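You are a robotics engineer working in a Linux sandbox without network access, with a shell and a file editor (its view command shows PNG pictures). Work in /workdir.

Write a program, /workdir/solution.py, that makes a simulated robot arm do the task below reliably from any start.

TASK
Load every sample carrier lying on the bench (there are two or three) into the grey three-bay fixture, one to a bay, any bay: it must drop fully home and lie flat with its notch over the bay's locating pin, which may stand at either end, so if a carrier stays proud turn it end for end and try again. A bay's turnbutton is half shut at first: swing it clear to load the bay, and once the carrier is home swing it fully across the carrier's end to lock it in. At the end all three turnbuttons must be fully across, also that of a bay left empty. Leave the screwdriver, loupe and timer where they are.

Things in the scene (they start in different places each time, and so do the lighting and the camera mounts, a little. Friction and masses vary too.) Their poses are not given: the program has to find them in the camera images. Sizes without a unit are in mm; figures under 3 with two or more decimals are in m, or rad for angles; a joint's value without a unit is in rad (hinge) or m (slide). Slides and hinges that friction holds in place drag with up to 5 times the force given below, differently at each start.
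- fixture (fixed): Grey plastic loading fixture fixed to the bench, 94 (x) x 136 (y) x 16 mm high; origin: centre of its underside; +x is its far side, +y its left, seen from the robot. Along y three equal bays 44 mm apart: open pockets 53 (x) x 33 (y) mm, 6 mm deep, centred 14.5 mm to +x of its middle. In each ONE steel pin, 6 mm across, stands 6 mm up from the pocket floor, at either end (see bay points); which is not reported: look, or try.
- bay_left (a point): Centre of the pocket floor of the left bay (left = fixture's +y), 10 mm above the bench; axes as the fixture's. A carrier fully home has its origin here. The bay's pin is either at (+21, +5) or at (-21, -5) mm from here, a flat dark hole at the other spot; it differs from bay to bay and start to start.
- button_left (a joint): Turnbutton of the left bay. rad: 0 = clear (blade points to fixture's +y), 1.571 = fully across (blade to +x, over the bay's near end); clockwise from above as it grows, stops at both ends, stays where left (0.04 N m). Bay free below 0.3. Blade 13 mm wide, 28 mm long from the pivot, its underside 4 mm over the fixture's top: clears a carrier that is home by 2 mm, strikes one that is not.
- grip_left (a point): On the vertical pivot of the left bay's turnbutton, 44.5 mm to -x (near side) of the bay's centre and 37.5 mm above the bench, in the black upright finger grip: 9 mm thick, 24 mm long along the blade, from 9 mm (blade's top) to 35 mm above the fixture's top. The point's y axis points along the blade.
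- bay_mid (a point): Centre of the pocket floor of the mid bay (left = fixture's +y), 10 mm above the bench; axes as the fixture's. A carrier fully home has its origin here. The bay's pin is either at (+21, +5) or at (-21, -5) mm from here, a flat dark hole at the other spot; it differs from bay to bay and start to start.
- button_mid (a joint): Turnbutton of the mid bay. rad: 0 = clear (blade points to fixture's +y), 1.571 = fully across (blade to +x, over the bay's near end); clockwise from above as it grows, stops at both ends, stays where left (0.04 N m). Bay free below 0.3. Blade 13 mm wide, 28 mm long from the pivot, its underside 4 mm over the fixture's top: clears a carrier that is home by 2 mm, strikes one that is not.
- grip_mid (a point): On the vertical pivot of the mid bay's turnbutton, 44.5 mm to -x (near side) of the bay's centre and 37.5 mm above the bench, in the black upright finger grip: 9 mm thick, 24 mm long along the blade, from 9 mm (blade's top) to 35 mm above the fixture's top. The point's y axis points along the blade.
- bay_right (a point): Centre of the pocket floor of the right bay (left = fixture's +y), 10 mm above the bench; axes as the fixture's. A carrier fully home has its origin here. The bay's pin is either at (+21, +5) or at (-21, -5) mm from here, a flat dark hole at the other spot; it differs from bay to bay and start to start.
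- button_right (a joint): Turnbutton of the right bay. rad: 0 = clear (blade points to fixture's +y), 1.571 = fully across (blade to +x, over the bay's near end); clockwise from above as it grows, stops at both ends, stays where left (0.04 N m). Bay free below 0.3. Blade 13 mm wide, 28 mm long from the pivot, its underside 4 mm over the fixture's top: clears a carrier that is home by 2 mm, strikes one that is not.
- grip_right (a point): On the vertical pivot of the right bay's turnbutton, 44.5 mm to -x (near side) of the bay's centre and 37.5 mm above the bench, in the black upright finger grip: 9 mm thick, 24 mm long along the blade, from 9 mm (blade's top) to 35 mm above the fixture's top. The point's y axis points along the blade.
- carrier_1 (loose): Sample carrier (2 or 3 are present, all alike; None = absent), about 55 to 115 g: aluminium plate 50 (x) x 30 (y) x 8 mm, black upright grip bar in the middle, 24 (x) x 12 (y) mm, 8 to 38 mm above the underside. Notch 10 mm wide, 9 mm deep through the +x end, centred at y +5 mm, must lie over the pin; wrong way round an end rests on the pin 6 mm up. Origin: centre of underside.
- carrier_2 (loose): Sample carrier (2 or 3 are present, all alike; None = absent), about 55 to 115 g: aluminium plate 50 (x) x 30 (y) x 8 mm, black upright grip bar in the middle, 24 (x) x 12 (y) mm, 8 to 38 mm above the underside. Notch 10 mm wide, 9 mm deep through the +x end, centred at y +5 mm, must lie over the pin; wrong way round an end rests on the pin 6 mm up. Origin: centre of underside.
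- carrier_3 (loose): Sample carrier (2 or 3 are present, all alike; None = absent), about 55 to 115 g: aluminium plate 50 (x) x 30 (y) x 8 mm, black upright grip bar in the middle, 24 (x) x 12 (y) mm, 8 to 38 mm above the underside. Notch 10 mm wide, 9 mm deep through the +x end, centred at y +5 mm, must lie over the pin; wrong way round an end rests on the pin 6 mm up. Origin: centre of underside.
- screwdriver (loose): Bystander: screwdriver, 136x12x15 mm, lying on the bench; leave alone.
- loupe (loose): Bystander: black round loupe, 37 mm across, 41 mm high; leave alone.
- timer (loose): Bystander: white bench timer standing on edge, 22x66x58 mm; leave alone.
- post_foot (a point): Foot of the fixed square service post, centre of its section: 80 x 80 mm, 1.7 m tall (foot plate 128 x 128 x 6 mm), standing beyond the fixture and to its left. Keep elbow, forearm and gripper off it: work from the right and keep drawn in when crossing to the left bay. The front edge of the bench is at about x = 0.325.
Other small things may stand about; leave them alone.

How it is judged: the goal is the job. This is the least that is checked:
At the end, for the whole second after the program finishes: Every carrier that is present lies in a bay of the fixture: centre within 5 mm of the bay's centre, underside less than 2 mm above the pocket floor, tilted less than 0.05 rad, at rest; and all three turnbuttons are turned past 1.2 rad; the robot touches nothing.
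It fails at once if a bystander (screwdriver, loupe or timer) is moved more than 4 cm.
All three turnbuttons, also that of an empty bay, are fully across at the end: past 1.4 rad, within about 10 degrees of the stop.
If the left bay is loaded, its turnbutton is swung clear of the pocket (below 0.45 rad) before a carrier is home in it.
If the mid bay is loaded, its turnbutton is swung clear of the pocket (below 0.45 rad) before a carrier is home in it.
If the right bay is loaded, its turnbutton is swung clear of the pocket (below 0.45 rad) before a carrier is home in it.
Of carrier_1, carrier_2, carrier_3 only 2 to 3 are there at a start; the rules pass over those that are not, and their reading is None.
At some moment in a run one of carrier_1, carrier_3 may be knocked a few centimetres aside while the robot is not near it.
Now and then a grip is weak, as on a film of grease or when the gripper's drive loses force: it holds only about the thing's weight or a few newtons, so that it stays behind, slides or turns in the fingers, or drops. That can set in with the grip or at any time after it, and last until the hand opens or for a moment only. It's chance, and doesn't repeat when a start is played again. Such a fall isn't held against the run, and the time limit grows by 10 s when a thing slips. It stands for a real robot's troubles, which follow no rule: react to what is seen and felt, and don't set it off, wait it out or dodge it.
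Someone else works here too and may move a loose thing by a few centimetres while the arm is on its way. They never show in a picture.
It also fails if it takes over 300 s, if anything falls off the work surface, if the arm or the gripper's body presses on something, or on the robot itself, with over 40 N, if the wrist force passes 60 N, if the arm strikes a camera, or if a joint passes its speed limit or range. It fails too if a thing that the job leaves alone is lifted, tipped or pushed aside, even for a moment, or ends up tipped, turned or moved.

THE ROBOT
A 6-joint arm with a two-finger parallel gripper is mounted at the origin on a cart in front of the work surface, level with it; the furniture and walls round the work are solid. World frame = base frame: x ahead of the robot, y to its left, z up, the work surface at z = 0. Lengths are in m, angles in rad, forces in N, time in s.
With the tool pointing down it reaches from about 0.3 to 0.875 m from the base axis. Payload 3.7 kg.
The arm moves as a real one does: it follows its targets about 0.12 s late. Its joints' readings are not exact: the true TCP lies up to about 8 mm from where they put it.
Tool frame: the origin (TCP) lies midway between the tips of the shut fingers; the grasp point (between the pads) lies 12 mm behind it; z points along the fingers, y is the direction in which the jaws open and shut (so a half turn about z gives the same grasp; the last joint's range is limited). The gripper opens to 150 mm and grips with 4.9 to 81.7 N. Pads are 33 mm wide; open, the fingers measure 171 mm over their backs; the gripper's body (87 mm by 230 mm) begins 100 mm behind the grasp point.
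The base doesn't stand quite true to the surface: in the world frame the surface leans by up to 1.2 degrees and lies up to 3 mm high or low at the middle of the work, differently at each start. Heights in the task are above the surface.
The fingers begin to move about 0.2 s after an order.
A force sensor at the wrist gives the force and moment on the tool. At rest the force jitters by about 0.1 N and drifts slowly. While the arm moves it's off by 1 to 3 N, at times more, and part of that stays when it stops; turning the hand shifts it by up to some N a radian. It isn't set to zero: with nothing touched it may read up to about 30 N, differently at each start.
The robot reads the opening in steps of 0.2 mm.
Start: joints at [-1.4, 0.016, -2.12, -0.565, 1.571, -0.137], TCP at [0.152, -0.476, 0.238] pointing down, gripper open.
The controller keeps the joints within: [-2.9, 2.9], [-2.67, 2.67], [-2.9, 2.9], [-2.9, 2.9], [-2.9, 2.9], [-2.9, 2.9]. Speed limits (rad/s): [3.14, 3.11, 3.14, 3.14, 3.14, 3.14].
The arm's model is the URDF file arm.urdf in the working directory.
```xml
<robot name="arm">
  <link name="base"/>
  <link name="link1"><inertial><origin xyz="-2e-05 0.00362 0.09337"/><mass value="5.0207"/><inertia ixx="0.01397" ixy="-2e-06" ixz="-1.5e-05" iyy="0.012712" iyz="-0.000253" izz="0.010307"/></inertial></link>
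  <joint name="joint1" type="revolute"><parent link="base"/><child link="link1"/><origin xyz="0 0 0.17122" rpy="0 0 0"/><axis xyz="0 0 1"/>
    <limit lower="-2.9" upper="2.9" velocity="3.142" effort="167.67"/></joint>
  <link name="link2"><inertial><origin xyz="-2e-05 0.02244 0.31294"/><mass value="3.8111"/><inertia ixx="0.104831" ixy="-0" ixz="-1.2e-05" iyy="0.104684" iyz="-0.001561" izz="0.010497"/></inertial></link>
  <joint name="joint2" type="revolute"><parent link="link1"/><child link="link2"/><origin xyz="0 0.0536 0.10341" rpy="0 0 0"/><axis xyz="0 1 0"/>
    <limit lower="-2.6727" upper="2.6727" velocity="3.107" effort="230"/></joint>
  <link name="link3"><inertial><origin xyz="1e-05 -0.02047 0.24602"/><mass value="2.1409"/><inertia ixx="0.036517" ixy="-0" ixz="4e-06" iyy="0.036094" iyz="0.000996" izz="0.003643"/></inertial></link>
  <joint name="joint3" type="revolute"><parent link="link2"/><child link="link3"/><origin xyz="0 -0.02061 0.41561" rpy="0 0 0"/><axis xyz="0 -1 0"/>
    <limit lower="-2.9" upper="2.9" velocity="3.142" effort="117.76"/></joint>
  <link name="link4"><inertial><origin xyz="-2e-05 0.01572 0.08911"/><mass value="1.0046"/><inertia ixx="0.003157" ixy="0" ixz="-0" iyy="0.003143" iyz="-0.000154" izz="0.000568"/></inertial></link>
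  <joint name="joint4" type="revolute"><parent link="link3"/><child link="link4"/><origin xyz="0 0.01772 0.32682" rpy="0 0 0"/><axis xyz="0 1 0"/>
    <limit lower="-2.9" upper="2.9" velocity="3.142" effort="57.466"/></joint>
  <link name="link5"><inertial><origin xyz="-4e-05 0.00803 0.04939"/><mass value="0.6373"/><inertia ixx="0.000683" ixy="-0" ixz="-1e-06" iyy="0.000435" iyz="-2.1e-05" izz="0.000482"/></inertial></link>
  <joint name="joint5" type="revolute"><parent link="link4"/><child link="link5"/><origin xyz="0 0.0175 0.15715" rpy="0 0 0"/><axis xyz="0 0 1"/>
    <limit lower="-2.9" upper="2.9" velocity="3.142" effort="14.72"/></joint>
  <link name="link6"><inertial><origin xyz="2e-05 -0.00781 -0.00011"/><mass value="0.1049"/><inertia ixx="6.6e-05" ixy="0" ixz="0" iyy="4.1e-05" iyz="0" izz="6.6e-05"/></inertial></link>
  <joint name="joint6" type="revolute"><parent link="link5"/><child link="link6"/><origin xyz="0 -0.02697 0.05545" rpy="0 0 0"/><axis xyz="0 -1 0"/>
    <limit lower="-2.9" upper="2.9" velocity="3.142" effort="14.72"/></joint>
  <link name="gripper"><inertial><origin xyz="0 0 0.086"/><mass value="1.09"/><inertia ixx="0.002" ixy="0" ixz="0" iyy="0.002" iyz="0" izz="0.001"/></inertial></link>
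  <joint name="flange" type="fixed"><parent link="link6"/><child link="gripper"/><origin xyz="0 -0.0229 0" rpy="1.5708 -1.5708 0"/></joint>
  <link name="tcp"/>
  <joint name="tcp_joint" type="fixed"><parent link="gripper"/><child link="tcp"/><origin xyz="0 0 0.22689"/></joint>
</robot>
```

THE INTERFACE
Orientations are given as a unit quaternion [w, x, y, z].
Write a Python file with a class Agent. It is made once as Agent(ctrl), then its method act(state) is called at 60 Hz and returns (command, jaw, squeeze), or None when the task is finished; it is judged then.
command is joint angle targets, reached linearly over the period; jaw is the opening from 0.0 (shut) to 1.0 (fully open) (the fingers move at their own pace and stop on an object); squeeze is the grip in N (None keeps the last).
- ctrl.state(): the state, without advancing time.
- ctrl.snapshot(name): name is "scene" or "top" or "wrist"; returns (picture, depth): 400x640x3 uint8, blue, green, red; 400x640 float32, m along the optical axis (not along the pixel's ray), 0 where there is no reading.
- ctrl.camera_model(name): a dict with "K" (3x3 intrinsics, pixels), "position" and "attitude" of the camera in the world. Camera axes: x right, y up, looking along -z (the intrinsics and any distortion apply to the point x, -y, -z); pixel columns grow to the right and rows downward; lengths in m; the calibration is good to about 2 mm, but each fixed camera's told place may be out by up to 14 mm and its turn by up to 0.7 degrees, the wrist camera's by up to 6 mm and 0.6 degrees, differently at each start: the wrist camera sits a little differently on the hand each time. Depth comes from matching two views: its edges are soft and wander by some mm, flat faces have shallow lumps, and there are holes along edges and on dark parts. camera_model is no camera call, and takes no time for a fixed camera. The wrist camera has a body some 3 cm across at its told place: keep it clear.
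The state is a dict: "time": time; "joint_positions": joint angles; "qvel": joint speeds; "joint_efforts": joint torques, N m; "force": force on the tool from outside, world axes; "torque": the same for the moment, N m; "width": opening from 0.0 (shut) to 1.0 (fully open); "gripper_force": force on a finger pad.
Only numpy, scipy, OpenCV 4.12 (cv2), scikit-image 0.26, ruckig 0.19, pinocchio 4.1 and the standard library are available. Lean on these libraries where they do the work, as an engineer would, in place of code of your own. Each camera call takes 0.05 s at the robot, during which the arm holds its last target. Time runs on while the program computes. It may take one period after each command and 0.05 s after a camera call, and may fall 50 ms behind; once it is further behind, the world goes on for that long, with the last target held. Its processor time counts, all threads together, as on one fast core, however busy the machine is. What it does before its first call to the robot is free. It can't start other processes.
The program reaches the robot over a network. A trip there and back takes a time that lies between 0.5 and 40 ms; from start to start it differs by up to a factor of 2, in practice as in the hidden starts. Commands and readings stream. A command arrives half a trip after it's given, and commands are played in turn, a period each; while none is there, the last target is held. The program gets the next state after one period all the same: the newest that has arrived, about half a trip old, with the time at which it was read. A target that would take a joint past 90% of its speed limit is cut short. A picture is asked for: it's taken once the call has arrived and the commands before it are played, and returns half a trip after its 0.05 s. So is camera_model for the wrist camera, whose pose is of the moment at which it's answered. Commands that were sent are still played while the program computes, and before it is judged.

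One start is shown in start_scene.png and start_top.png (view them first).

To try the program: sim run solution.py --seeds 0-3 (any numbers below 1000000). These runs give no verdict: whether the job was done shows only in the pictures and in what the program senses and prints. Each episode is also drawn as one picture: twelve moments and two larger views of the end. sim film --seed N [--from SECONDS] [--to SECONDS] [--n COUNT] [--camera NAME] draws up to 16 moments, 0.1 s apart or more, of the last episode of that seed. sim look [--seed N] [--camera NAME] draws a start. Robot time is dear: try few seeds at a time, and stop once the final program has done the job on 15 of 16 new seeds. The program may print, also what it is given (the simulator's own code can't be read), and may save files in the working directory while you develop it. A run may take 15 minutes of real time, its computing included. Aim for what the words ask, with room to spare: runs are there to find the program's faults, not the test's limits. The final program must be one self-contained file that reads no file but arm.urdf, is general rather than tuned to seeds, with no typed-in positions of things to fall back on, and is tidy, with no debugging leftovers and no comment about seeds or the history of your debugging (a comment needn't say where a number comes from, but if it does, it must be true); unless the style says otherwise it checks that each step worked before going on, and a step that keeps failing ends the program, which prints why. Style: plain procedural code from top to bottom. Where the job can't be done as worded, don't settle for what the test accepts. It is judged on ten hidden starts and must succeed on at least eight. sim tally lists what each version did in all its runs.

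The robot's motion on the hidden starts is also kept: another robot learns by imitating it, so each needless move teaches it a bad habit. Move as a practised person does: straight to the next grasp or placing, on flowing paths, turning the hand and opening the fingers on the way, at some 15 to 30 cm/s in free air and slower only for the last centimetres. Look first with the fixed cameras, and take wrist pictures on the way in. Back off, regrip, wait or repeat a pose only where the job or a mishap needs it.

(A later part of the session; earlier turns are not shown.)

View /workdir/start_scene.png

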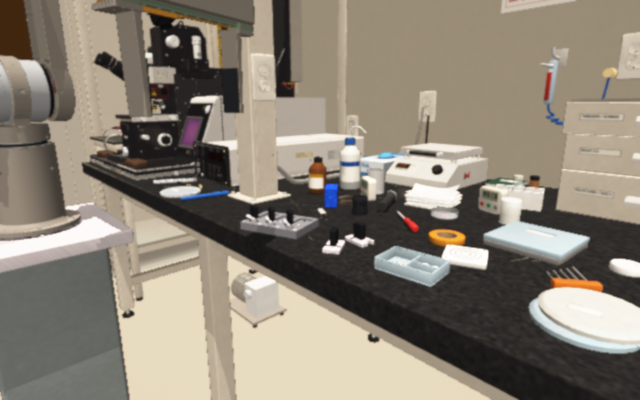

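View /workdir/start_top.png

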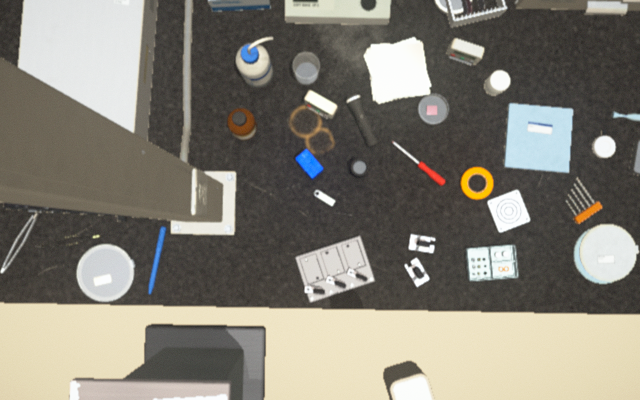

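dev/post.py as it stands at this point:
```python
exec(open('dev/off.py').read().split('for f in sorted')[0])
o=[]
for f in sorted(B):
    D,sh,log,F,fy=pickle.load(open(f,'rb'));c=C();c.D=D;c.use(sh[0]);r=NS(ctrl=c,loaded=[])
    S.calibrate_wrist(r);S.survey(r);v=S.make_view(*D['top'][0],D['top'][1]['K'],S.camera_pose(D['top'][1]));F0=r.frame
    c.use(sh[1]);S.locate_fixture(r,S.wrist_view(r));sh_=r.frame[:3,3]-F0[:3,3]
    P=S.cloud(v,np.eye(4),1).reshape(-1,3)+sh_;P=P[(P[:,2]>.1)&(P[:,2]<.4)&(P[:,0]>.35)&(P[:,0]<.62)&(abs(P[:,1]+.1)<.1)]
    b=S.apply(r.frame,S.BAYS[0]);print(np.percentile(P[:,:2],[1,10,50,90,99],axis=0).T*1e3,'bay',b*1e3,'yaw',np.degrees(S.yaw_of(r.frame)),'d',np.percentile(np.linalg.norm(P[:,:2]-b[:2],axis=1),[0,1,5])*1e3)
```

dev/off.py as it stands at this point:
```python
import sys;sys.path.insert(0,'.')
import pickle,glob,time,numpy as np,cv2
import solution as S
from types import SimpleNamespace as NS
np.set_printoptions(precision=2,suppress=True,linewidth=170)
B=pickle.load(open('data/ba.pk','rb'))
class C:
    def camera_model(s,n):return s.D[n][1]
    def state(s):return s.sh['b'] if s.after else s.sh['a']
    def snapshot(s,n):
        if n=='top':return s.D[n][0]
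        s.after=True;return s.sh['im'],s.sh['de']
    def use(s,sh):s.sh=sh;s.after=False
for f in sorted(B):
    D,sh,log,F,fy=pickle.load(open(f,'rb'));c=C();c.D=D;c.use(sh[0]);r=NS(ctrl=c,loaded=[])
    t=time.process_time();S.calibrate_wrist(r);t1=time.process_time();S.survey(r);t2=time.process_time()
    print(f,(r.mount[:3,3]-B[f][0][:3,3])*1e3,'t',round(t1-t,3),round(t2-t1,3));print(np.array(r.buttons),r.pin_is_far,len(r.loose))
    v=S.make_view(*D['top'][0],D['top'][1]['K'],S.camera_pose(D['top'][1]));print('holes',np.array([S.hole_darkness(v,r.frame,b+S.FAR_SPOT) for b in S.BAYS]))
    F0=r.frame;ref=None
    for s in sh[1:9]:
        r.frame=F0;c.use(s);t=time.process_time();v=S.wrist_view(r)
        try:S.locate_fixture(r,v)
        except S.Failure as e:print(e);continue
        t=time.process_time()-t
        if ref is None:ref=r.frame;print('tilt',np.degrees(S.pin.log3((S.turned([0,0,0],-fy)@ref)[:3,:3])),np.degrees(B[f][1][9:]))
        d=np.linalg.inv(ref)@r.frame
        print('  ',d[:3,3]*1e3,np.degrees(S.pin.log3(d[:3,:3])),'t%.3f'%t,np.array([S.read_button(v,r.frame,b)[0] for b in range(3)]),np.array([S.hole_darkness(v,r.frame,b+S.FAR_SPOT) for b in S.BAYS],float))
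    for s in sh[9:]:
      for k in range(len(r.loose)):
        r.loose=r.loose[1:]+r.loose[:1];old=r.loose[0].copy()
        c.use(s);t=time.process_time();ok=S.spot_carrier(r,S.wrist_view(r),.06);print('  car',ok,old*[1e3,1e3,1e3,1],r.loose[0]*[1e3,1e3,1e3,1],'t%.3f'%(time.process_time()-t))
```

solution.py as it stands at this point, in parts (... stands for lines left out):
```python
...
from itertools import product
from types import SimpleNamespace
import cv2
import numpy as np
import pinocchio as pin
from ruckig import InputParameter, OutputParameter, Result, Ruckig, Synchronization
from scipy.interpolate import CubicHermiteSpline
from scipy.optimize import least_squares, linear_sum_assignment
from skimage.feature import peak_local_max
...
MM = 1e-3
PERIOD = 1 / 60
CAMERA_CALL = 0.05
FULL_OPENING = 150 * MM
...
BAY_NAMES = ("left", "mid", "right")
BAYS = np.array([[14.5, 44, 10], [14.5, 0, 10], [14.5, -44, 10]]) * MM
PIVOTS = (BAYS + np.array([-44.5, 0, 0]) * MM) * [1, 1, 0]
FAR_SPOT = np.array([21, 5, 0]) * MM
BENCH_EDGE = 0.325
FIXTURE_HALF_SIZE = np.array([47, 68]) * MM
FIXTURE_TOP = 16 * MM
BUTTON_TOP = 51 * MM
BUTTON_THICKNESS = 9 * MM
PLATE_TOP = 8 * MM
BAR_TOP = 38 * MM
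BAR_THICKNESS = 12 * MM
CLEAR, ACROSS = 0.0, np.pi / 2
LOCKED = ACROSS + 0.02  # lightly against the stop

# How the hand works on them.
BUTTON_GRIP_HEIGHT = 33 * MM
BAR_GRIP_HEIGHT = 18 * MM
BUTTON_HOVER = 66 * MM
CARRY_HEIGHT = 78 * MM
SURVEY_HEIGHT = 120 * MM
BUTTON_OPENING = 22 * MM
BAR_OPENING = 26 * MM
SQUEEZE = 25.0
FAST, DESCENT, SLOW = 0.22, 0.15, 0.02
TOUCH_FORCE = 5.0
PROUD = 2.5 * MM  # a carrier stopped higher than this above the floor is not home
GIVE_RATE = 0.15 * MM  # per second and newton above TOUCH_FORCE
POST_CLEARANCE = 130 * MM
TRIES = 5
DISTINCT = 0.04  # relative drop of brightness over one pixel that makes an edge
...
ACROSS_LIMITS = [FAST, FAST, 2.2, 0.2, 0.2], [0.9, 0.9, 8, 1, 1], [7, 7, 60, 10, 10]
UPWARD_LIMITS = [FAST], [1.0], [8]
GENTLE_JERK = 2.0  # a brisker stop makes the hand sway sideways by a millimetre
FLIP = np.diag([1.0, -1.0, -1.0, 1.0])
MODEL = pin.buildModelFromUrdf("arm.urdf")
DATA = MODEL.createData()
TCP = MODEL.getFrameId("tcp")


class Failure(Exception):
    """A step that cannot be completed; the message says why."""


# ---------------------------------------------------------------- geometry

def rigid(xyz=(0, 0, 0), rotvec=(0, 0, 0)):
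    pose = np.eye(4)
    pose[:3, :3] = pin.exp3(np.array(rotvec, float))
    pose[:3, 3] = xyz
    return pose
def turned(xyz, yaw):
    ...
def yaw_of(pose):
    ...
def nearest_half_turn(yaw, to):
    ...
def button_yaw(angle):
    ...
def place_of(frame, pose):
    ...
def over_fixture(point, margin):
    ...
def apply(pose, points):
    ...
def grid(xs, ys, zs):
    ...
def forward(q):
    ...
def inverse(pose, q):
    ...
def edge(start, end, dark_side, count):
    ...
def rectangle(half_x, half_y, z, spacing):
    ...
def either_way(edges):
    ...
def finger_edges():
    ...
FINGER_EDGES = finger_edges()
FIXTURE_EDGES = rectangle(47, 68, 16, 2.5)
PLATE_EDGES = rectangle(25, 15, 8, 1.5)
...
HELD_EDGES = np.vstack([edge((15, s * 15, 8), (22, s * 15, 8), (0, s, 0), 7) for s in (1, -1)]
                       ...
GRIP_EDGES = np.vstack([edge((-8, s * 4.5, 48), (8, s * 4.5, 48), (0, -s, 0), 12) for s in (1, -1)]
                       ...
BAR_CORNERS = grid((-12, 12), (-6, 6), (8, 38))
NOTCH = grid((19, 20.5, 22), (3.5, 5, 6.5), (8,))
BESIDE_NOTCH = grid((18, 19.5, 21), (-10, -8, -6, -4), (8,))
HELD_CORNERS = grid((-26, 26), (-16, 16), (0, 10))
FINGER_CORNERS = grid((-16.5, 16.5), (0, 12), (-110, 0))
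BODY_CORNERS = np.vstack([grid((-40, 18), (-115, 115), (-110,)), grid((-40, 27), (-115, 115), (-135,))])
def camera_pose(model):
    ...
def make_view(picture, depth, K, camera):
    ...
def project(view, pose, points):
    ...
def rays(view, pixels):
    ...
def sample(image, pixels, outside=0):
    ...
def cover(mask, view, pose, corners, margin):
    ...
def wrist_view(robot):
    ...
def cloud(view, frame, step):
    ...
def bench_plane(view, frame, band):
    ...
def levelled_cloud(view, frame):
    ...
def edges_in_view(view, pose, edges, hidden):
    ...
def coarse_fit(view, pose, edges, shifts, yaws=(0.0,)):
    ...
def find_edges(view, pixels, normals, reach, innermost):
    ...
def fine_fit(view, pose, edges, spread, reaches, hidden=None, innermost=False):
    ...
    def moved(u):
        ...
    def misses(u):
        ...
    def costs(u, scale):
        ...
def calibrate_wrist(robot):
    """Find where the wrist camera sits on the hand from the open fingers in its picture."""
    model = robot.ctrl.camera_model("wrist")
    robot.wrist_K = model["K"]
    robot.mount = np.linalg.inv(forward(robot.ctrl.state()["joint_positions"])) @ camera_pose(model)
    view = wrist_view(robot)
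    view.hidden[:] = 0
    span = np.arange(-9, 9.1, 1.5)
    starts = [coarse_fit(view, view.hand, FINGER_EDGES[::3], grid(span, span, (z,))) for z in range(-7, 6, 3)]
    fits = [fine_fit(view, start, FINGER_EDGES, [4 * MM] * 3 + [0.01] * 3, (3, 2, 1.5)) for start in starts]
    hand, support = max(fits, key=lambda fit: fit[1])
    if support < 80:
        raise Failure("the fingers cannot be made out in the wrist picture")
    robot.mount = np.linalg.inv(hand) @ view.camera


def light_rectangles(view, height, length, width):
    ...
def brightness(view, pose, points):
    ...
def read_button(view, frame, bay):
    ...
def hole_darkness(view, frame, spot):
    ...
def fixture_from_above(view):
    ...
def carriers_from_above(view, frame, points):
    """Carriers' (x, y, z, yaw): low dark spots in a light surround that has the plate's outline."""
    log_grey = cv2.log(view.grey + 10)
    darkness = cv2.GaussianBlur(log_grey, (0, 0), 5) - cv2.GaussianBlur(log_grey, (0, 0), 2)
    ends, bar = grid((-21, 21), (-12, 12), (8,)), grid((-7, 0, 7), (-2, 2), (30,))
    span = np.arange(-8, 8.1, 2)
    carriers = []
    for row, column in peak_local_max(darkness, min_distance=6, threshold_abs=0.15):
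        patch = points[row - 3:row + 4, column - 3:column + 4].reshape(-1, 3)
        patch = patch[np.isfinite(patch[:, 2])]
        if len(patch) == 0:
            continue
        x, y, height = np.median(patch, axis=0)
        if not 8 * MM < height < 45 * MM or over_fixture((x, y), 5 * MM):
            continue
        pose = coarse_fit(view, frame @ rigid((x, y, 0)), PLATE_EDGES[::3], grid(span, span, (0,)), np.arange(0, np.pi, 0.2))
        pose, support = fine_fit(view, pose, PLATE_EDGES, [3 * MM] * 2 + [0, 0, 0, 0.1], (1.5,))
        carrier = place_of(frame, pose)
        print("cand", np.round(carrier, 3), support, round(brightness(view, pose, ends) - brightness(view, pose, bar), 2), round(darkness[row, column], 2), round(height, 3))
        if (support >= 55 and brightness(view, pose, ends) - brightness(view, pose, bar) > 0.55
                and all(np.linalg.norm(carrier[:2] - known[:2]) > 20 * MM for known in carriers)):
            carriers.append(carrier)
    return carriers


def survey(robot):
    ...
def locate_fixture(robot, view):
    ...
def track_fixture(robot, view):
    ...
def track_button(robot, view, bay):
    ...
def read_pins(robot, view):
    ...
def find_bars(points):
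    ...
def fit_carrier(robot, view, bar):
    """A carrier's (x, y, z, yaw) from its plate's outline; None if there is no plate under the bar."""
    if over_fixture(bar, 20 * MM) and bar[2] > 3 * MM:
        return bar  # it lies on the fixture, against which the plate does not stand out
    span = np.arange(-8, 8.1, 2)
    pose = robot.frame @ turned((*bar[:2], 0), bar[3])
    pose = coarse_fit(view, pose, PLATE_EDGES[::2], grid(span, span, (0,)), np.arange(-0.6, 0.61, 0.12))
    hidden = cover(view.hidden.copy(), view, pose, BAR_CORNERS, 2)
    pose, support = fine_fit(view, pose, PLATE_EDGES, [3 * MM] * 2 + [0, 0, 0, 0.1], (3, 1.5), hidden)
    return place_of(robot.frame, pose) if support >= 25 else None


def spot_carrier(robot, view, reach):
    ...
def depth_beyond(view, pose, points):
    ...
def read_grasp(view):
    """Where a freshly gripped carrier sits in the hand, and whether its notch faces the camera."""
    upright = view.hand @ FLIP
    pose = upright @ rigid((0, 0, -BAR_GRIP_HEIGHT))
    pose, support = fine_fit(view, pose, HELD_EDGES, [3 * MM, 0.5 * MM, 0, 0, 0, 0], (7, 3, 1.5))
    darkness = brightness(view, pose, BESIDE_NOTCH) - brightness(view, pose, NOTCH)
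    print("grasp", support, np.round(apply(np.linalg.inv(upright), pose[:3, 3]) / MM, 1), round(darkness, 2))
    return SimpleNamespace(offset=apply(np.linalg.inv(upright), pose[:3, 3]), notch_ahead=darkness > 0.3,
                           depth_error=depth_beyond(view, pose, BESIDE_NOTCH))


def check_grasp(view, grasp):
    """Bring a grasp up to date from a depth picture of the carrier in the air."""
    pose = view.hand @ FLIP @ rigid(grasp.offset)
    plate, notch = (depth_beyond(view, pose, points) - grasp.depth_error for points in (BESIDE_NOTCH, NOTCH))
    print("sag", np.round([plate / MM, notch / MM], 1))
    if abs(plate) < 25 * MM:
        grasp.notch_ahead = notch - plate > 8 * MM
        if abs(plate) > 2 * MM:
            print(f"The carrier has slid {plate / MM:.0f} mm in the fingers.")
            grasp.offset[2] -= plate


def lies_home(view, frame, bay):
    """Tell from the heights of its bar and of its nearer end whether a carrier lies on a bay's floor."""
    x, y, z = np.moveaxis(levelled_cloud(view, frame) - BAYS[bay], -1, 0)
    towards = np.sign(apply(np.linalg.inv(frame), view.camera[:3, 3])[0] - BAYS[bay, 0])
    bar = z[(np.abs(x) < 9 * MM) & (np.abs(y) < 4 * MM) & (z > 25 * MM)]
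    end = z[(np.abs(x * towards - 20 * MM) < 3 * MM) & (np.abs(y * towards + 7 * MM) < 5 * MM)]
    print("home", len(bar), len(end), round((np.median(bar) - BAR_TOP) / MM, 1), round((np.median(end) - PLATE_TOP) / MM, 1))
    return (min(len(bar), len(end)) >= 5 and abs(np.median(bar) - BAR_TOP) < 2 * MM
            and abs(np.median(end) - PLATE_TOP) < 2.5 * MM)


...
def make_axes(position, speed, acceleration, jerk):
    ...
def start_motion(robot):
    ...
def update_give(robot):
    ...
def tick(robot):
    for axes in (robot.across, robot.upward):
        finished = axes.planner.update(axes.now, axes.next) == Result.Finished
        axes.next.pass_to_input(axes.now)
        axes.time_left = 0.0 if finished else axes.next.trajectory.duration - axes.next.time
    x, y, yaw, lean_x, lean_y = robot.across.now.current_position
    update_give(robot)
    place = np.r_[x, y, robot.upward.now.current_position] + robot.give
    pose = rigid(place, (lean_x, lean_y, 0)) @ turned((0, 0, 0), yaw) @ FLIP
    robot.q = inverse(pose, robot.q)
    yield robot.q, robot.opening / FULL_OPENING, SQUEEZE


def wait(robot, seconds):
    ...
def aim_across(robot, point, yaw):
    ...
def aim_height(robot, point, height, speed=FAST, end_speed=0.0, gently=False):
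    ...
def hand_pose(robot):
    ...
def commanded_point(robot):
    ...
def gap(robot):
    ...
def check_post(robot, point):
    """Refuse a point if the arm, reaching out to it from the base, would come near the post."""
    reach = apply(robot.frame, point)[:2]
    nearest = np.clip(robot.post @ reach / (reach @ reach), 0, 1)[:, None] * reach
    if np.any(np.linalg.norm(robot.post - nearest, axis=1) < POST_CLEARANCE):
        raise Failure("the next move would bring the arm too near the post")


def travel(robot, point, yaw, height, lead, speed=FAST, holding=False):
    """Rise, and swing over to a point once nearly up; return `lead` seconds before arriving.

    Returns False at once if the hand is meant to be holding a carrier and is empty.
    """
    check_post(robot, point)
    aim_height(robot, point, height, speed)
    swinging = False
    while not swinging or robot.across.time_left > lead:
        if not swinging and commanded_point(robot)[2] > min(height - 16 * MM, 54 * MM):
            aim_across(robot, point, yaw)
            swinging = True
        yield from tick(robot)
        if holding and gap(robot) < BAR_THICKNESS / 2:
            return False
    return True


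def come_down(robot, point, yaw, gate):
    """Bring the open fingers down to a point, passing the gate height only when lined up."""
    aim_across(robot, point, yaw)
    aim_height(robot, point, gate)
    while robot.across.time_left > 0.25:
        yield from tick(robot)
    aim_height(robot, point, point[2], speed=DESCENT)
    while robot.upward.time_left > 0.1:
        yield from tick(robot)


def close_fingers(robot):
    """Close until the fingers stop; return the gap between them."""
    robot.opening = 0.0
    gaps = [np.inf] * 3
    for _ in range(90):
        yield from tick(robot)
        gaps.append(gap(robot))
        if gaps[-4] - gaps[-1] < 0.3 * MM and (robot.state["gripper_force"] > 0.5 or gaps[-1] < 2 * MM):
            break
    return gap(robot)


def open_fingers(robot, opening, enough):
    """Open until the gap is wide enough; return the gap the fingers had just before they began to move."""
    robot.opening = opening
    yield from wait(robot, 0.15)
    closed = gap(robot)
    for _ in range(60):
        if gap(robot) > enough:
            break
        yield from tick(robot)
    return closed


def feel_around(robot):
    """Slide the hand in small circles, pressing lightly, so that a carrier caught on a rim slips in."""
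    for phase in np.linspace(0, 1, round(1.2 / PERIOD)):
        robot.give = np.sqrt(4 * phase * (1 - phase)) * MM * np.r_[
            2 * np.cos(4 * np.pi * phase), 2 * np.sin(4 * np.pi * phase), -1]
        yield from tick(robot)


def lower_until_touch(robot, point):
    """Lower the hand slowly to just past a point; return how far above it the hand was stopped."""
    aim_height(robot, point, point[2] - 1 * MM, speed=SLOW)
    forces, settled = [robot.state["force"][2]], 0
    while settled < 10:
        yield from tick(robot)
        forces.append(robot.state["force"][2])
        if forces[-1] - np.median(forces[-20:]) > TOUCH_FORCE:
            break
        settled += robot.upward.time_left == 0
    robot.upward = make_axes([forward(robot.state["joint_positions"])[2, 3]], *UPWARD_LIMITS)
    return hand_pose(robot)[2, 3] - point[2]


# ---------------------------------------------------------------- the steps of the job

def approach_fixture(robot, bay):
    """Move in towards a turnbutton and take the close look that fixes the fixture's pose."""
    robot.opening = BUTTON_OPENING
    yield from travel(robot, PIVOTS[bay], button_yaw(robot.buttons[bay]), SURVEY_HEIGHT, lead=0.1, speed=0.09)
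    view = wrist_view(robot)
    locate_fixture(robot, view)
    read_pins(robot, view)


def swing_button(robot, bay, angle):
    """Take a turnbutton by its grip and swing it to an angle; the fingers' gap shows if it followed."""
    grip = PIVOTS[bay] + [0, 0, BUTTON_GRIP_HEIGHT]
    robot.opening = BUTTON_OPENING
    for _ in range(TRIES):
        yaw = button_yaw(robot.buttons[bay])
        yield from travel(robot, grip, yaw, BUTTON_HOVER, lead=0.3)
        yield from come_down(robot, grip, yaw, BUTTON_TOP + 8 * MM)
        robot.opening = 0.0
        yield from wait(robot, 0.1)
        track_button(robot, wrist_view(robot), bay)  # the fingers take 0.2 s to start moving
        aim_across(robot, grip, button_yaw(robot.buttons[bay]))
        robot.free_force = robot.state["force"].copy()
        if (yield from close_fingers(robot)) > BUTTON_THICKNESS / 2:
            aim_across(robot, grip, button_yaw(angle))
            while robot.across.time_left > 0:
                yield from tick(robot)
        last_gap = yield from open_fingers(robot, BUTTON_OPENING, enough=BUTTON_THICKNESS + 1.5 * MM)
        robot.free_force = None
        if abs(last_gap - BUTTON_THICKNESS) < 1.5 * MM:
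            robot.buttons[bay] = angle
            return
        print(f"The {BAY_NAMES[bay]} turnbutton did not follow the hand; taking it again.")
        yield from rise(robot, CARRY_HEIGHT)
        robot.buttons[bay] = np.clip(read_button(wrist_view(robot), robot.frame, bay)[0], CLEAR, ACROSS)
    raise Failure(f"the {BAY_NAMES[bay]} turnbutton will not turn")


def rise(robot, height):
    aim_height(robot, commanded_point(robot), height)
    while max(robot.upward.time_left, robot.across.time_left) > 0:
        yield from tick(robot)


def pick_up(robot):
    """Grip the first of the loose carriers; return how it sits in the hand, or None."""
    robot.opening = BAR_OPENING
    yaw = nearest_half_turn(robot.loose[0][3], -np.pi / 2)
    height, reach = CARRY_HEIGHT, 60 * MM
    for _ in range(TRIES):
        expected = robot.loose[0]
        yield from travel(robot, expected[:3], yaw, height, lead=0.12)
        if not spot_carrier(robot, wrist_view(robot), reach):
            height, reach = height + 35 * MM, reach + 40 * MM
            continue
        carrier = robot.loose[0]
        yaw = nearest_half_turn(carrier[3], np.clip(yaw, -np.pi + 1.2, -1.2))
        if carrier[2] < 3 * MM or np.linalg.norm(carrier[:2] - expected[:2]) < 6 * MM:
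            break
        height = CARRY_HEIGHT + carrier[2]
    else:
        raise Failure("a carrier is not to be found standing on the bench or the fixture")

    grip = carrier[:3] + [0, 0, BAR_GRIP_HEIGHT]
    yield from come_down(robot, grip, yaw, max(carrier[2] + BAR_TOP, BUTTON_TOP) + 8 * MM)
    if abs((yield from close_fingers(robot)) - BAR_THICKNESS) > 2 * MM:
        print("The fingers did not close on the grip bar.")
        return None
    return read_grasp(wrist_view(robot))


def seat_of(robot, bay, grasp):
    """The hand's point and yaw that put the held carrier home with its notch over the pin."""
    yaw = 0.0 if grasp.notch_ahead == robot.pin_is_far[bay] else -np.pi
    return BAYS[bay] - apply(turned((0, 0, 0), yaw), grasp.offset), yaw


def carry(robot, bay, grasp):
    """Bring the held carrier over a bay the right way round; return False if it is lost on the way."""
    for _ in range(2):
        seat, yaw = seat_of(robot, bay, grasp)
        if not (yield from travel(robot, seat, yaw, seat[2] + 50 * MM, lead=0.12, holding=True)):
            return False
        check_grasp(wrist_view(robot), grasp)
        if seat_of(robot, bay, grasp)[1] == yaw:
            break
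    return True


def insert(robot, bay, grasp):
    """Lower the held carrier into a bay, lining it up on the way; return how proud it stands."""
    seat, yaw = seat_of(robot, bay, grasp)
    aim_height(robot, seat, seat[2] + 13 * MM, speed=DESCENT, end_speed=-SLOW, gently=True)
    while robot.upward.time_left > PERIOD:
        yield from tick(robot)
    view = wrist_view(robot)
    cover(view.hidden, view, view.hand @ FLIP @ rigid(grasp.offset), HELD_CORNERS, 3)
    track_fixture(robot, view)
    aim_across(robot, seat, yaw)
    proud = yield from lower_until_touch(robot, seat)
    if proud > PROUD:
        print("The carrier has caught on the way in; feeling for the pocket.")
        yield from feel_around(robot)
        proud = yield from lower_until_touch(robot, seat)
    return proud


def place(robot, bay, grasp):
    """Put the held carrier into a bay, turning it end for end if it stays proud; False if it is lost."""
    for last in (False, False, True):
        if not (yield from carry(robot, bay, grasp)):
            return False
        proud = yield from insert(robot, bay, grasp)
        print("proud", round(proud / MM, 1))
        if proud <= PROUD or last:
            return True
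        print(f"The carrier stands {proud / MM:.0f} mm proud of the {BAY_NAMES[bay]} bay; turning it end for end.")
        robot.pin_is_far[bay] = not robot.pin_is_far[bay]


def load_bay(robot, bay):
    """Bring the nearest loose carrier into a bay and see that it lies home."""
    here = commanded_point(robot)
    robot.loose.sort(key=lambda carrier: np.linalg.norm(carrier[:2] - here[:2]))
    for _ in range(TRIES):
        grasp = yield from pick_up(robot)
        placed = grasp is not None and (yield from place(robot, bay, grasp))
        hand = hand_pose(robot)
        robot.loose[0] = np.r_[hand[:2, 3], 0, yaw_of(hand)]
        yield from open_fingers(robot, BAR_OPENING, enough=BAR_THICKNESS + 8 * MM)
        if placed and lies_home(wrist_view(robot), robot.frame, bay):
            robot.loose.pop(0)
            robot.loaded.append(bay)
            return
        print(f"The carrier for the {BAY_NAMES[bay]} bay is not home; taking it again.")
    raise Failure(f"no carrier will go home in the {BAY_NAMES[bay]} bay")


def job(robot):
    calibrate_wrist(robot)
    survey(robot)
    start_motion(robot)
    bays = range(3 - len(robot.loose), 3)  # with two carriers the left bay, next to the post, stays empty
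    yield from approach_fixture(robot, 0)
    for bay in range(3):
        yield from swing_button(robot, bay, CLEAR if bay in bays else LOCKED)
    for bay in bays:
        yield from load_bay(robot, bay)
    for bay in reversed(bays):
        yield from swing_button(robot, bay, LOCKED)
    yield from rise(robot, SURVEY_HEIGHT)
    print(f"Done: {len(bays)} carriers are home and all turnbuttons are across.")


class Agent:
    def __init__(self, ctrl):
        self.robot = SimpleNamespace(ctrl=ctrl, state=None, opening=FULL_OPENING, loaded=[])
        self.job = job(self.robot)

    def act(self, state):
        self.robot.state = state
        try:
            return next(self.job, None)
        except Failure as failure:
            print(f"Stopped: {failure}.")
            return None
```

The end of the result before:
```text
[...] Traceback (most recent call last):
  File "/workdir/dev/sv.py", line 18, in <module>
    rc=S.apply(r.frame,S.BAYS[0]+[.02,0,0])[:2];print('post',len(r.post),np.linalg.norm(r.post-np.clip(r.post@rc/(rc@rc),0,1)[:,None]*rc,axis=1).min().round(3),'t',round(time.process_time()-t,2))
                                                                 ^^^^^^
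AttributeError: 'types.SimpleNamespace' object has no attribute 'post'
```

```bash
cd /workdir; export OMP_NUM_THREADS=1 OPENBLAS_NUM_THREADS=1; python - <<'E'
exec(open('dev/ed.py').read())
rep("threshold_abs=0.15","threshold_abs=0.24")
rep("[0, 0, 0, 0.1], (1.5,))","[0, 0, 0, 0.1], (2.5, 1.5, 1.5))")
rep("support >= 55 and brightness(view, pose, ends) - brightness(view, pose, bar) > 0.55","support >= 65 and brightness(view, pose, ends) - brightness(view, pose, bar) > 0.6")
save()
E
python dev/sv.py > /tmp/o; grep cand /tmp/o | awk '$(NF-2)>0.45 && $(NF-3)>35 {print $(NF-3),$(NF-2)}' | sort -n | head -40| tr '\n' ';'; echo; grep -c FAIL /tmp/o; grep post /tmp/o | awk '{print $NF}' | sort -n | tail -1; grep ^s_ /tmp/o | awk '{printf "%s",$NF}'
```

```text
36 0.51;36 0.6;36 0.69;36 0.82;36 0.82;36 0.88;37 0.48;37 0.68;37 0.71;38 0.58;38 0.59;38 0.68;38 0.77;39 0.65;39 0.94;40 0.47;40 0.51;40 0.57;40 0.61;41 0.88;42 0.72;43 0.47;46 0.46;46 0.49;49 0.62;53 0.63;55 0.59;59 0.47;63 0.8;75 1.46;83 1.29;84 1.06;85 1.2;86 0.99;86 1.19;86 1.29;87 1.14;87 1.22;87 1.72;88 0.92;
0
0.78
3233222322222332332322223323322233323223
```

```bash
cd /workdir; export OMP_NUM_THREADS=1 OPENBLAS_NUM_THREADS=1; grep cand /tmp/o | awk '$(NF-2)>0.45 && $(NF-3)>45 && $(NF-3)<80'; cat > dev/cal3.py <<'E'
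exec(open('dev/off.py').read().split('for f in sorted')[0])
c=C();rng=np.random.default_rng(0)
for f in sorted(glob.glob('data/s_*')):
    D,s=pickle.load(open(f,'rb'));m=D['wrist'][1];c.D=D;c.use(s);r=NS(ctrl=c);S.calibrate_wrist(r);M1=r.mount;c.use(s)
    M0=np.linalg.inv(S.forward(s['a']['joint_positions']))@S.camera_pose(m);r.mount=M0;v=S.wrist_view(r);v.hidden[:]=0;res=[]
    for k in range(30):
        M=M0.copy();M[:3,:3]=S.pin.exp3(rng.normal(size=3)*.005+[0,.006,0])@M[:3,:3];M[2,3]+=rng.uniform(-7,7)*1e-3
        sp=np.arange(-9,9.1,1);h=S.coarse_fit(v,v.camera@np.linalg.inv(M),S.FINGER_EDGES[::3],S.grid(sp,sp,(0,)))
        h,n=S.fine_fit(v,h,S.FINGER_EDGES,[.004]*3+[.01]*3,(3,2,1.5));res.append((n,np.linalg.inv(h)@v.camera))
    n,M=max(res,key=lambda a:a[0]);d=(M@np.linalg.inv(M1))[:3,3]*1e3
    if abs(d).max()>.15:print(f,n,d)
E
python dev/cal3.py
```

```text
cand [ 0.47 -0.04  0.    0.09] 49 0.62 0.3 0.027
cand [ 0.   -0.18  0.    2.65] 75 1.46 0.53 0.03
cand [ 0.47 -0.05  0.   -0.07] 46 0.46 0.33 0.011
cand [0.47 0.03 0.   0.16] 53 0.63 0.35 0.01
cand [0.37 0.16 0.   2.58] 46 0.49 0.28 0.011
cand [ 0.38 -0.44  0.    1.38] 59 0.47 0.26 0.023
cand [ 0.36 -0.46  0.    1.38] 55 0.59 0.26 0.026
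cand [ 0.44 -0.45  0.    1.56] 63 0.8 0.29 0.011
```

```bash
cd /workdir; export OMP_NUM_THREADS=1 OPENBLAS_NUM_THREADS=1; python - <<'E'
import pickle,glob
for f in glob.glob('data/r_*'):
    M,sh,log,F=pickle.load(open(f,'rb'))
    t=[round(s['time'],1) for s,r,n in log if r[1]==0 and s['gripper_force']<20 and ('carry' in n or 'insert' in n)]
    if t:print(f,t)
exec(open('dev/ed.py').read())
import re
s=re.sub(r'        print\("cand".*\n','',s)
rep("support >= 65 and","support >= 68 and")
rep("SQUEEZE = 25.0","BUTTON_SQUEEZE, BAR_SQUEEZE = 25.0, 18.0")
rep("BAR_GRIP_HEIGHT = 18 * MM","BAR_GRIP_HEIGHT = 18 * MM\nASKEW_GRIP_HEIGHT = 25 * MM\nASKEW = 3 * MM  # a carrier standing higher than this is not flat on the bench")
rep('''# ---------------------------------------------------------------- geometry''','''class Dropped(Exception):
    """The fingers have shut on nothing while carrying."""


# ---------------------------------------------------------------- geometry''')
rep("""    yield robot.q, robot.opening / FULL_OPENING, SQUEEZE
""","""    yield robot.q, robot.opening / FULL_OPENING, robot.squeeze
    if robot.holding and gap(robot) < BAR_THICKNESS / 2:
        raise Dropped
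""")
rep("opening=FULL_OPENING, loaded=[])","opening=FULL_OPENING, squeeze=BUTTON_SQUEEZE,\n                                     holding=False, loaded=[])")
block("def travel(","def come_down",'''def travel(robot, point, yaw, height, lead, speed=FAST):
    """Rise, and swing over to a point once nearly up; return `lead` seconds before arriving."""
    check_post(robot, point)
    aim_height(robot, point, height, speed)
    while commanded_point(robot)[2] < min(height - 16 * MM, 54 * MM):
        yield from tick(robot)
    aim_across(robot, point, yaw)
    while robot.across.time_left > lead:
        yield from tick(robot)


''')
rep("""    robot.opening = opening
    yield from wait""","""    robot.opening, robot.holding = opening, False
    yield from wait""")
rep("""def close_fingers(robot):
    \"\"\"Close until the fingers stop; return the gap between them.\"\"\"
    robot.opening = 0.0""","""def close_fingers(robot, squeeze):
    \"\"\"Close until the fingers stop; return the gap between them.\"\"\"
    robot.opening, robot.squeeze = 0.0, squeeze""")
rep("if (yield from close_fingers(robot)) > BUTTON","if (yield from close_fingers(robot, BUTTON_SQUEEZE)) > BUTTON")
rep("        robot.opening = 0.0\n        yield from wait(robot, 0.1)","        robot.opening, robot.squeeze = 0.0, BUTTON_SQUEEZE\n        yield from wait(robot, 0.1)")
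block("def lower_until_touch","# ---------------------------------------------------------------- the steps",'''def stop_sinking(robot):
    """Take the height command back to where the lagging arm is."""
    robot.upward = make_axes([forward(robot.state["joint_positions"])[2, 3]], *UPWARD_LIMITS)


def sink(robot, extra_ticks=0):
    """Follow the planned descent to its end, or until the hand meets something."""
    forces = [robot.state["force"][2]]
    while robot.upward.time_left > PERIOD or extra_ticks > 0:
        extra_ticks -= robot.upward.time_left <= PERIOD
        yield from tick(robot)
        forces.append(robot.state["force"][2])
        if forces[-1] - np.median(forces[-20:]) > TOUCH_FORCE:
            stop_sinking(robot)
            return


def descend_towards(robot, point, margin):
    """Come down briskly and reach a margin above a point at the slow speed."""
    aim_height(robot, point, point[2] + margin, speed=DESCENT, end_speed=-SLOW, gently=True)
    yield from sink(robot)


def lower_until_touch(robot, point):
    """Lower the hand slowly to just past a point; return how far above it the hand was stopped."""
    aim_height(robot, point, point[2] - 1 * MM, speed=SLOW)
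    yield from sink(robot, extra_ticks=10)
    return hand_pose(robot)[2, 3] - point[2]


''')
rep("if over_fixture(bar, 20 * MM) and bar[2] > 3 * MM:\n        return bar  # it lies on the fixture, against which the plate does not stand out",
    "if bar[2] > ASKEW and (over_fixture(bar, 20 * MM) or bar[2] < PLATE_TOP):\n        return bar  # it lies on the fixture or on another plate, against which its own does not stand out")
rep("""depth_error=depth_beyond(view, pose, BESIDE_NOTCH))""","""depth_error=depth_beyond(view, pose, BESIDE_NOTCH), slipped=False)""")
block("def check_grasp","def lies_home",'''def check_grasp(view, grasp):
    """Bring a grasp up to date from a picture of the carrier in the air."""
    upright = view.hand @ FLIP
    pose = upright @ rigid(grasp.offset)
    sag = depth_beyond(view, pose, BESIDE_NOTCH) - grasp.depth_error
    if 2 * MM < abs(sag) < 25 * MM:
        print(f"The carrier has slipped {sag / MM:.0f} mm in the fingers.")
        grasp.slipped = True
        pose = pose @ rigid((0, 0, -sag))
    pose, support = fine_fit(view, pose, HELD_EDGES, [3 * MM, 0, 0, 0, 0, 0], (7, 3, 1.5))
    print("sag", round(sag / MM, 1), np.round((apply(np.linalg.inv(upright), pose[:3, 3]) - grasp.offset) / MM, 1))
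    grasp.offset = apply(np.linalg.inv(upright), pose[:3, 3])
    if not grasp.slipped:
        grasp.notch_ahead = depth_beyond(view, pose, NOTCH) - grasp.depth_error > 8 * MM


''')
block("def pick_up","def seat_of",'''def go_over_carrier(robot):
    """Move above the first of the loose carriers and find it afresh; return the hand's yaw and the picture."""
    robot.opening = BAR_OPENING
    yaw = nearest_half_turn(robot.loose[0][3], -np.pi / 2)
    height, reach = CARRY_HEIGHT, 60 * MM
    for _ in range(TRIES):
        expected = robot.loose[0]
        yield from travel(robot, expected[:3], yaw, height, lead=0.12)
        if height > CARRY_HEIGHT:
            yield from rise(robot, height)
        view = wrist_view(robot)
        if not spot_carrier(robot, view, reach):
            height, reach = height + 35 * MM, reach + 40 * MM
            continue
        carrier = robot.loose[0]
        yaw = nearest_half_turn(carrier[3], np.clip(yaw, -np.pi + 1.2, -1.2))
        if carrier[2] < ASKEW or np.linalg.norm(carrier[:2] - expected[:2]) < 5 * MM:
            return yaw, view
        height = CARRY_HEIGHT + carrier[2]
    raise Failure("a carrier is not to be found standing on the bench or the fixture")


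def grip_bar(robot, yaw):
    """Grip the carrier below the hand, feeling the way down if it lies askew; tell whether that worked."""
    carrier = robot.loose[0]
    askew = carrier[2] > ASKEW
    grip = carrier[:3] + [0, 0, ASKEW_GRIP_HEIGHT if askew else BAR_GRIP_HEIGHT]
    gate = max(carrier[2] + BAR_TOP, BUTTON_TOP) + 8 * MM
    yield from come_down(robot, np.r_[grip[:2], gate] if askew else grip, yaw, gate)
    if askew:
        yield from lower_until_touch(robot, grip)
    robot.holding = abs((yield from close_fingers(robot, BAR_SQUEEZE)) - BAR_THICKNESS) < 2 * MM
    return robot.holding


def set_down(robot, spot, yaw):
    """Stand a carrier that was picked up askew on the bench, where it settles flat."""
    point = np.r_[spot[:2], ASKEW_GRIP_HEIGHT]
    yield from travel(robot, point, yaw, CARRY_HEIGHT + 12 * MM, lead=0.2)
    yield from descend_towards(robot, point, 16 * MM)
    yield from lower_until_touch(robot, point - [0, 0, 2 * MM])


''')
block("def carry(","def job",'''def carry(robot, bay, grasp):
    """Bring the held carrier over a bay, the right way round."""
    for _ in range(2):
        seat, yaw = seat_of(robot, bay, grasp)
        yield from travel(robot, seat, yaw, seat[2] + 50 * MM, lead=0.12)
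        check_grasp(wrist_view(robot), grasp)
        if seat_of(robot, bay, grasp)[1] == yaw:
            return


def insert(robot, bay, grasp):
    """Lower the held carrier into a bay, lining it up on the way; return how proud it stands."""
    seat, yaw = seat_of(robot, bay, grasp)
    aim_across(robot, seat, yaw)
    yield from descend_towards(robot, seat, 13 * MM)
    view = wrist_view(robot)
    check_grasp_height(view, grasp)
    cover(view.hidden, view, view.hand @ FLIP @ rigid(grasp.offset), HELD_CORNERS, 3)
    track_fixture(robot, view)
    aim_across(robot, seat, yaw)
    proud = yield from lower_until_touch(robot, seat)
    if proud > PROUD:
        print("The carrier has caught on the way in; feeling for the pocket.")
        yield from feel_around(robot)
        proud = yield from lower_until_touch(robot, seat)
    print("proud", round(proud / MM, 1))
    return proud


def place(robot, bay):
    """Put the freshly gripped carrier into a bay, turning it end for end if it stays proud."""
    grasp = read_grasp(wrist_view(robot))
    for last in (False, False, True):
        yield from carry(robot, bay, grasp)
        proud = yield from insert(robot, bay, grasp)
        if proud <= PROUD or grasp.slipped or last:
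            return
        print(f"The carrier stands {proud / MM:.0f} mm proud of the {BAY_NAMES[bay]} bay; turning it end for end.")
        robot.pin_is_far[bay] = not robot.pin_is_far[bay]


def let_go(robot):
    """Open the fingers and note that the carrier in work is somewhere under the hand."""
    hand = hand_pose(robot)
    robot.loose[0] = np.r_[hand[:2, 3], 0, yaw_of(hand)]
    yield from open_fingers(robot, BAR_OPENING, enough=BAR_THICKNESS + 8 * MM)


def load_bay(robot, bay):
    """Bring the nearest loose carrier into a bay and see that it lies home."""
    here = commanded_point(robot)
    robot.loose.sort(key=lambda carrier: np.linalg.norm(carrier[:2] - here[:2]))
    free_spot = robot.loose[0]
    for _ in range(2 * TRIES):
        yaw, view = yield from go_over_carrier(robot)
        askew = robot.loose[0][2] > ASKEW
        if askew and lies_home(view, robot.frame, bay):
            break
        if not askew:
            free_spot = robot.loose[0]
        try:
            if not (yield from grip_bar(robot, yaw)):
                print("The fingers did not close on the grip bar; taking it again.")
                yield from let_go(robot)
            elif askew:
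                yield from set_down(robot, free_spot, yaw)
                yield from let_go(robot)
            else:
                yield from place(robot, bay)
                yield from let_go(robot)
                if lies_home(wrist_view(robot), robot.frame, bay):
                    break
                print(f"The carrier is not home in the {BAY_NAMES[bay]} bay; taking it again.")
        except Dropped:
            print("The carrier has slipped out of the fingers; looking for it.")
            hand = hand_pose(robot)
            stop_sinking(robot)
            aim_height(robot, hand[:3, 3], CARRY_HEIGHT)
            robot.across.now.target_position = robot.across.now.current_position
            yield from let_go(robot)
    else:
        raise Failure(f"no carrier will go home in the {BAY_NAMES[bay]} bay")
    robot.loose.pop(0)
    robot.loaded.append(bay)


''')
rep("    check_grasp_height(view, grasp)\n","    check_grasp(view, grasp)\n    seat = seat_of(robot, bay, grasp)[0]\n")
rep("""    if not grasp.slipped:
        grasp.notch_ahead = depth_beyond(view, pose, NOTCH) - grasp.depth_error > 8 * MM
""","")
rep("""        check_grasp(wrist_view(robot), grasp)
        if seat_of""","""        view = wrist_view(robot)
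        check_grasp(view, grasp)
        if not grasp.slipped:
            grasp.notch_ahead = notch_shows(view, grasp)
        if seat_of""")
rep("def lies_home",'''def notch_shows(view, grasp):
    """Whether the camera sees down through the notch of a carrier held well up in the air."""
    return depth_beyond(view, view.hand @ FLIP @ rigid(grasp.offset), NOTCH) - grasp.depth_error > 8 * MM


def lies_home''')
rep("""    print("home", len(bar), len(end), round((np.median(bar) - BAR_TOP) / MM, 1), round((np.median(end) - PLATE_TOP) / MM, 1))
""","")
save()
E
cat > dev/fault.txt <<'E'

_A2=Agent
class Agent(_A2):
    """dev only: emulate slips by opening the fingers a little at chosen moments"""
    def __init__(s,c):
        super().__init__(c);s.n=0;s.t=0;s.was=False;s.left=0;s.plan=None
    def act(s,st):
        r=super().act(st)
        if r is None:return r
        if s.plan is None:
            k=int(s.c.models['top']['position'][0]*1e6);g=np.random.default_rng(k+SALT)
            s.plan={1:(g.uniform(0,2.0),g.choice([30,30,4])),4:(g.uniform(0,2.0),g.choice([30,4,5]))};print(s.plan)
        h=s.robot.holding
        if h and not s.was:s.n+=1;s.t=0
        s.was=h;s.t+=1
        if h and s.n in s.plan and s.t==int(s.plan[s.n][0]*60)+1:s.left=s.plan[s.n][1];print('FAULT',s.left,np.round(hand_pose(s.robot)[:3,3]*1e3))
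        if s.left>0:
            s.left-=1
            if h:r=(r[0],13.5/150,r[2])
        return r
E
cat > dev/runf.sh <<'E'
cd /workdir; (cat solution.py dev/wrap.txt; echo "SALT=${2:-0}"; cat dev/fault.txt) > dev/faulty.py; sim run dev/faulty.py --seeds $1
E
rm data/r_*; bash dev/runf.sh 19-22 | grep -v -e drawn -e " button " -e track
```

```text
seed 19: ran (42.11 s, 0.47 s of it while the program computed)
  peaks (forces smoothed over 0.04 s; joint_speed as a share of its limit): {'wrist_N': 41.44, 'joint_speed': 0.73}; upsets: ['carrier_3 knocked at 13.6 s']
  printed:
    0.00 {1: (1.440884271971801, np.int64(30)), 4: (1.2397291204426801, np.int64(30))}
    11.32 grasp 20 [ -1.7  -0.1 -18. ] 0.0
    12.83 FAULT 30 [ -9. -63.  80.]
    13.32 sag 46.1 [-3.7  0.  -0. ]
    13.73 The carrier has slipped out of the fingers; looking for it.
    24.02 grasp 20 [ -1.1  -0.2 -18. ] 0.01
    25.45 sag -0.4 [-0. -0. -0.]
    26.30 sag -0.2 [-0.  0. -0.]
    27.23 proud 0.1
    30.40 grasp 18 [ -2.6  -0.1 -18. ] 0.0
    31.72 FAULT 30 [  6. -85.  80.]
    31.83 sag -0.8 [-0.1  0.  -0. ]
    32.62 The carrier has slipped out of the fingers; looking for it.
    40.75 Done: 2 carriers are home and all turnbuttons are across.
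    40.75 data/r_435446.pk
seed 20: ran (44.1 s, 0.91 s of it while the program computed)
  peaks (forces smoothed over 0.04 s; joint_speed as a share of its limit): {'wrist_N': 12.81, 'joint_speed': 0.75}; upsets: ['carrier_1 was moved 26 mm at 1.5 s']
  printed:
    0.00 {1: (1.501368180865464, np.int64(4)), 4: (0.44188811287434815, np.int64(30))}
    11.68 grasp 20 [ -1.3  -0.4 -18. ] 0.0
    13.24 FAULT 4 [ -7. -25.  79.]
    13.39 sag 0.2 [-0.1  0.   0. ]
    13.62 The carrier has slipped out of the fingers; looking for it.
    21.65 grasp 18 [ -1.7  -0.1 -18. ] -0.0
    22.93 sag 0.3 [-0.2  0.   0. ]
    23.77 sag 0.5 [ 0.1 -0.  -0. ]
    24.69 proud -0.6
    27.21 grasp 20 [ -0.8  -0.2 -18. ] 0.88
    27.71 FAULT 30 [  59. -146.   46.]
    28.26 sag 59.7 [ 2.9 -0.   0. ]
    28.51 The carrier has slipped out of the fingers; looking for it.
    31.90 grasp 24 [  1.4  -0.3 -18. ] 0.87
    33.22 sag 0.0 [ 0.3 -0.   0. ]
    34.05 sag 0.2 [0. 0. 0.]
    35.02 proud -1.2
    42.74 Done: 2 carriers are home and all turnbuttons are across.
    42.74 data/r_455849.pk
seed 21: ran (41.38 s, 0.97 s of it while the program computed)
  peaks (forces smoothed over 0.04 s; joint_speed as a share of its limit): {'wrist_N': 19.1, 'joint_speed': 0.72}
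  printed:
    0.00 {1: (0.8446851412364216, np.int64(4)), 4: (0.5283079322246957, np.int64(4))}
    11.47 grasp 21 [ -0.2  -0.2 -18. ] 1.28
    12.37 FAULT 4 [ -43. -103.   79.]
    13.03 The carrier has slipped 14 mm in the fingers.
    13.03 sag 13.8 [ -0.3  -0.  -13.8]
    13.74 sag -0.5 [-0. -0.  0.]
    14.41 The carrier has caught on the way in; feeling for the pocket.
    16.02 proud 0.3
    19.08 grasp 21 [ -0.7  -0.2 -18. ] 0.0
    20.93 sag -0.2 [0. 0. 0.]
    21.76 sag -0.1 [ 0.  0. -0.]
    22.75 proud -1.0
    25.69 grasp 20 [ -1.3  -0.2 -18. ] 0.0
    26.96 sag -0.5 [ 0.  0. -0.]
    27.80 sag -0.4 [0. 0. 0.]
    28.75 proud -1.2
    39.80 Done: 3 carriers are home and all turnbuttons are across.
    39.80 data/r_489555.pk
seed 22: ran (38.58 s, 0.95 s of it while the program computed)
  peaks (forces smoothed over 0.04 s; joint_speed as a share of its limit): {'wrist_N': 14.73, 'joint_speed': 0.74}
  printed:
    0.00 {1: (1.7528342388069893, np.int64(30)), 4: (1.7782616153084103, np.int64(4))}
    11.60 grasp 20 [ -1.6  -0.4 -18. ] 1.5
    13.07 The carrier has slipped 6 mm in the fingers.
    13.07 sag 6.0 [ 1.  0. -6.]
    13.49 FAULT 30 [15. 44. 75.]
    13.86 The carrier has slipped 14 mm in the fingers.
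    13.86 sag 13.8 [ -2.8  -0.  -13.8]
    14.32 proud 1.4
    17.04 grasp 20 [ -1.4  -0.2 -18. ] 1.25
    18.39 sag -0.2 [ 0. -0.  0.]
    19.23 The carrier has slipped 4 mm in the fingers.
    19.23 sag 4.3 [ 0.4  0.  -4.3]
    19.98 proud -0.9
    22.84 grasp 22 [ -0.2  -0.4 -18. ] 0.01
    24.39 sag 0.2 [-0. -0. -0.]
    25.23 sag 0.4 [0. 0. 0.]
    26.20 proud -1.2
    37.22 Done: 3 carriers are home and all turnbuttons are across.
    37.22 data/r_474149.pk
4 run
```

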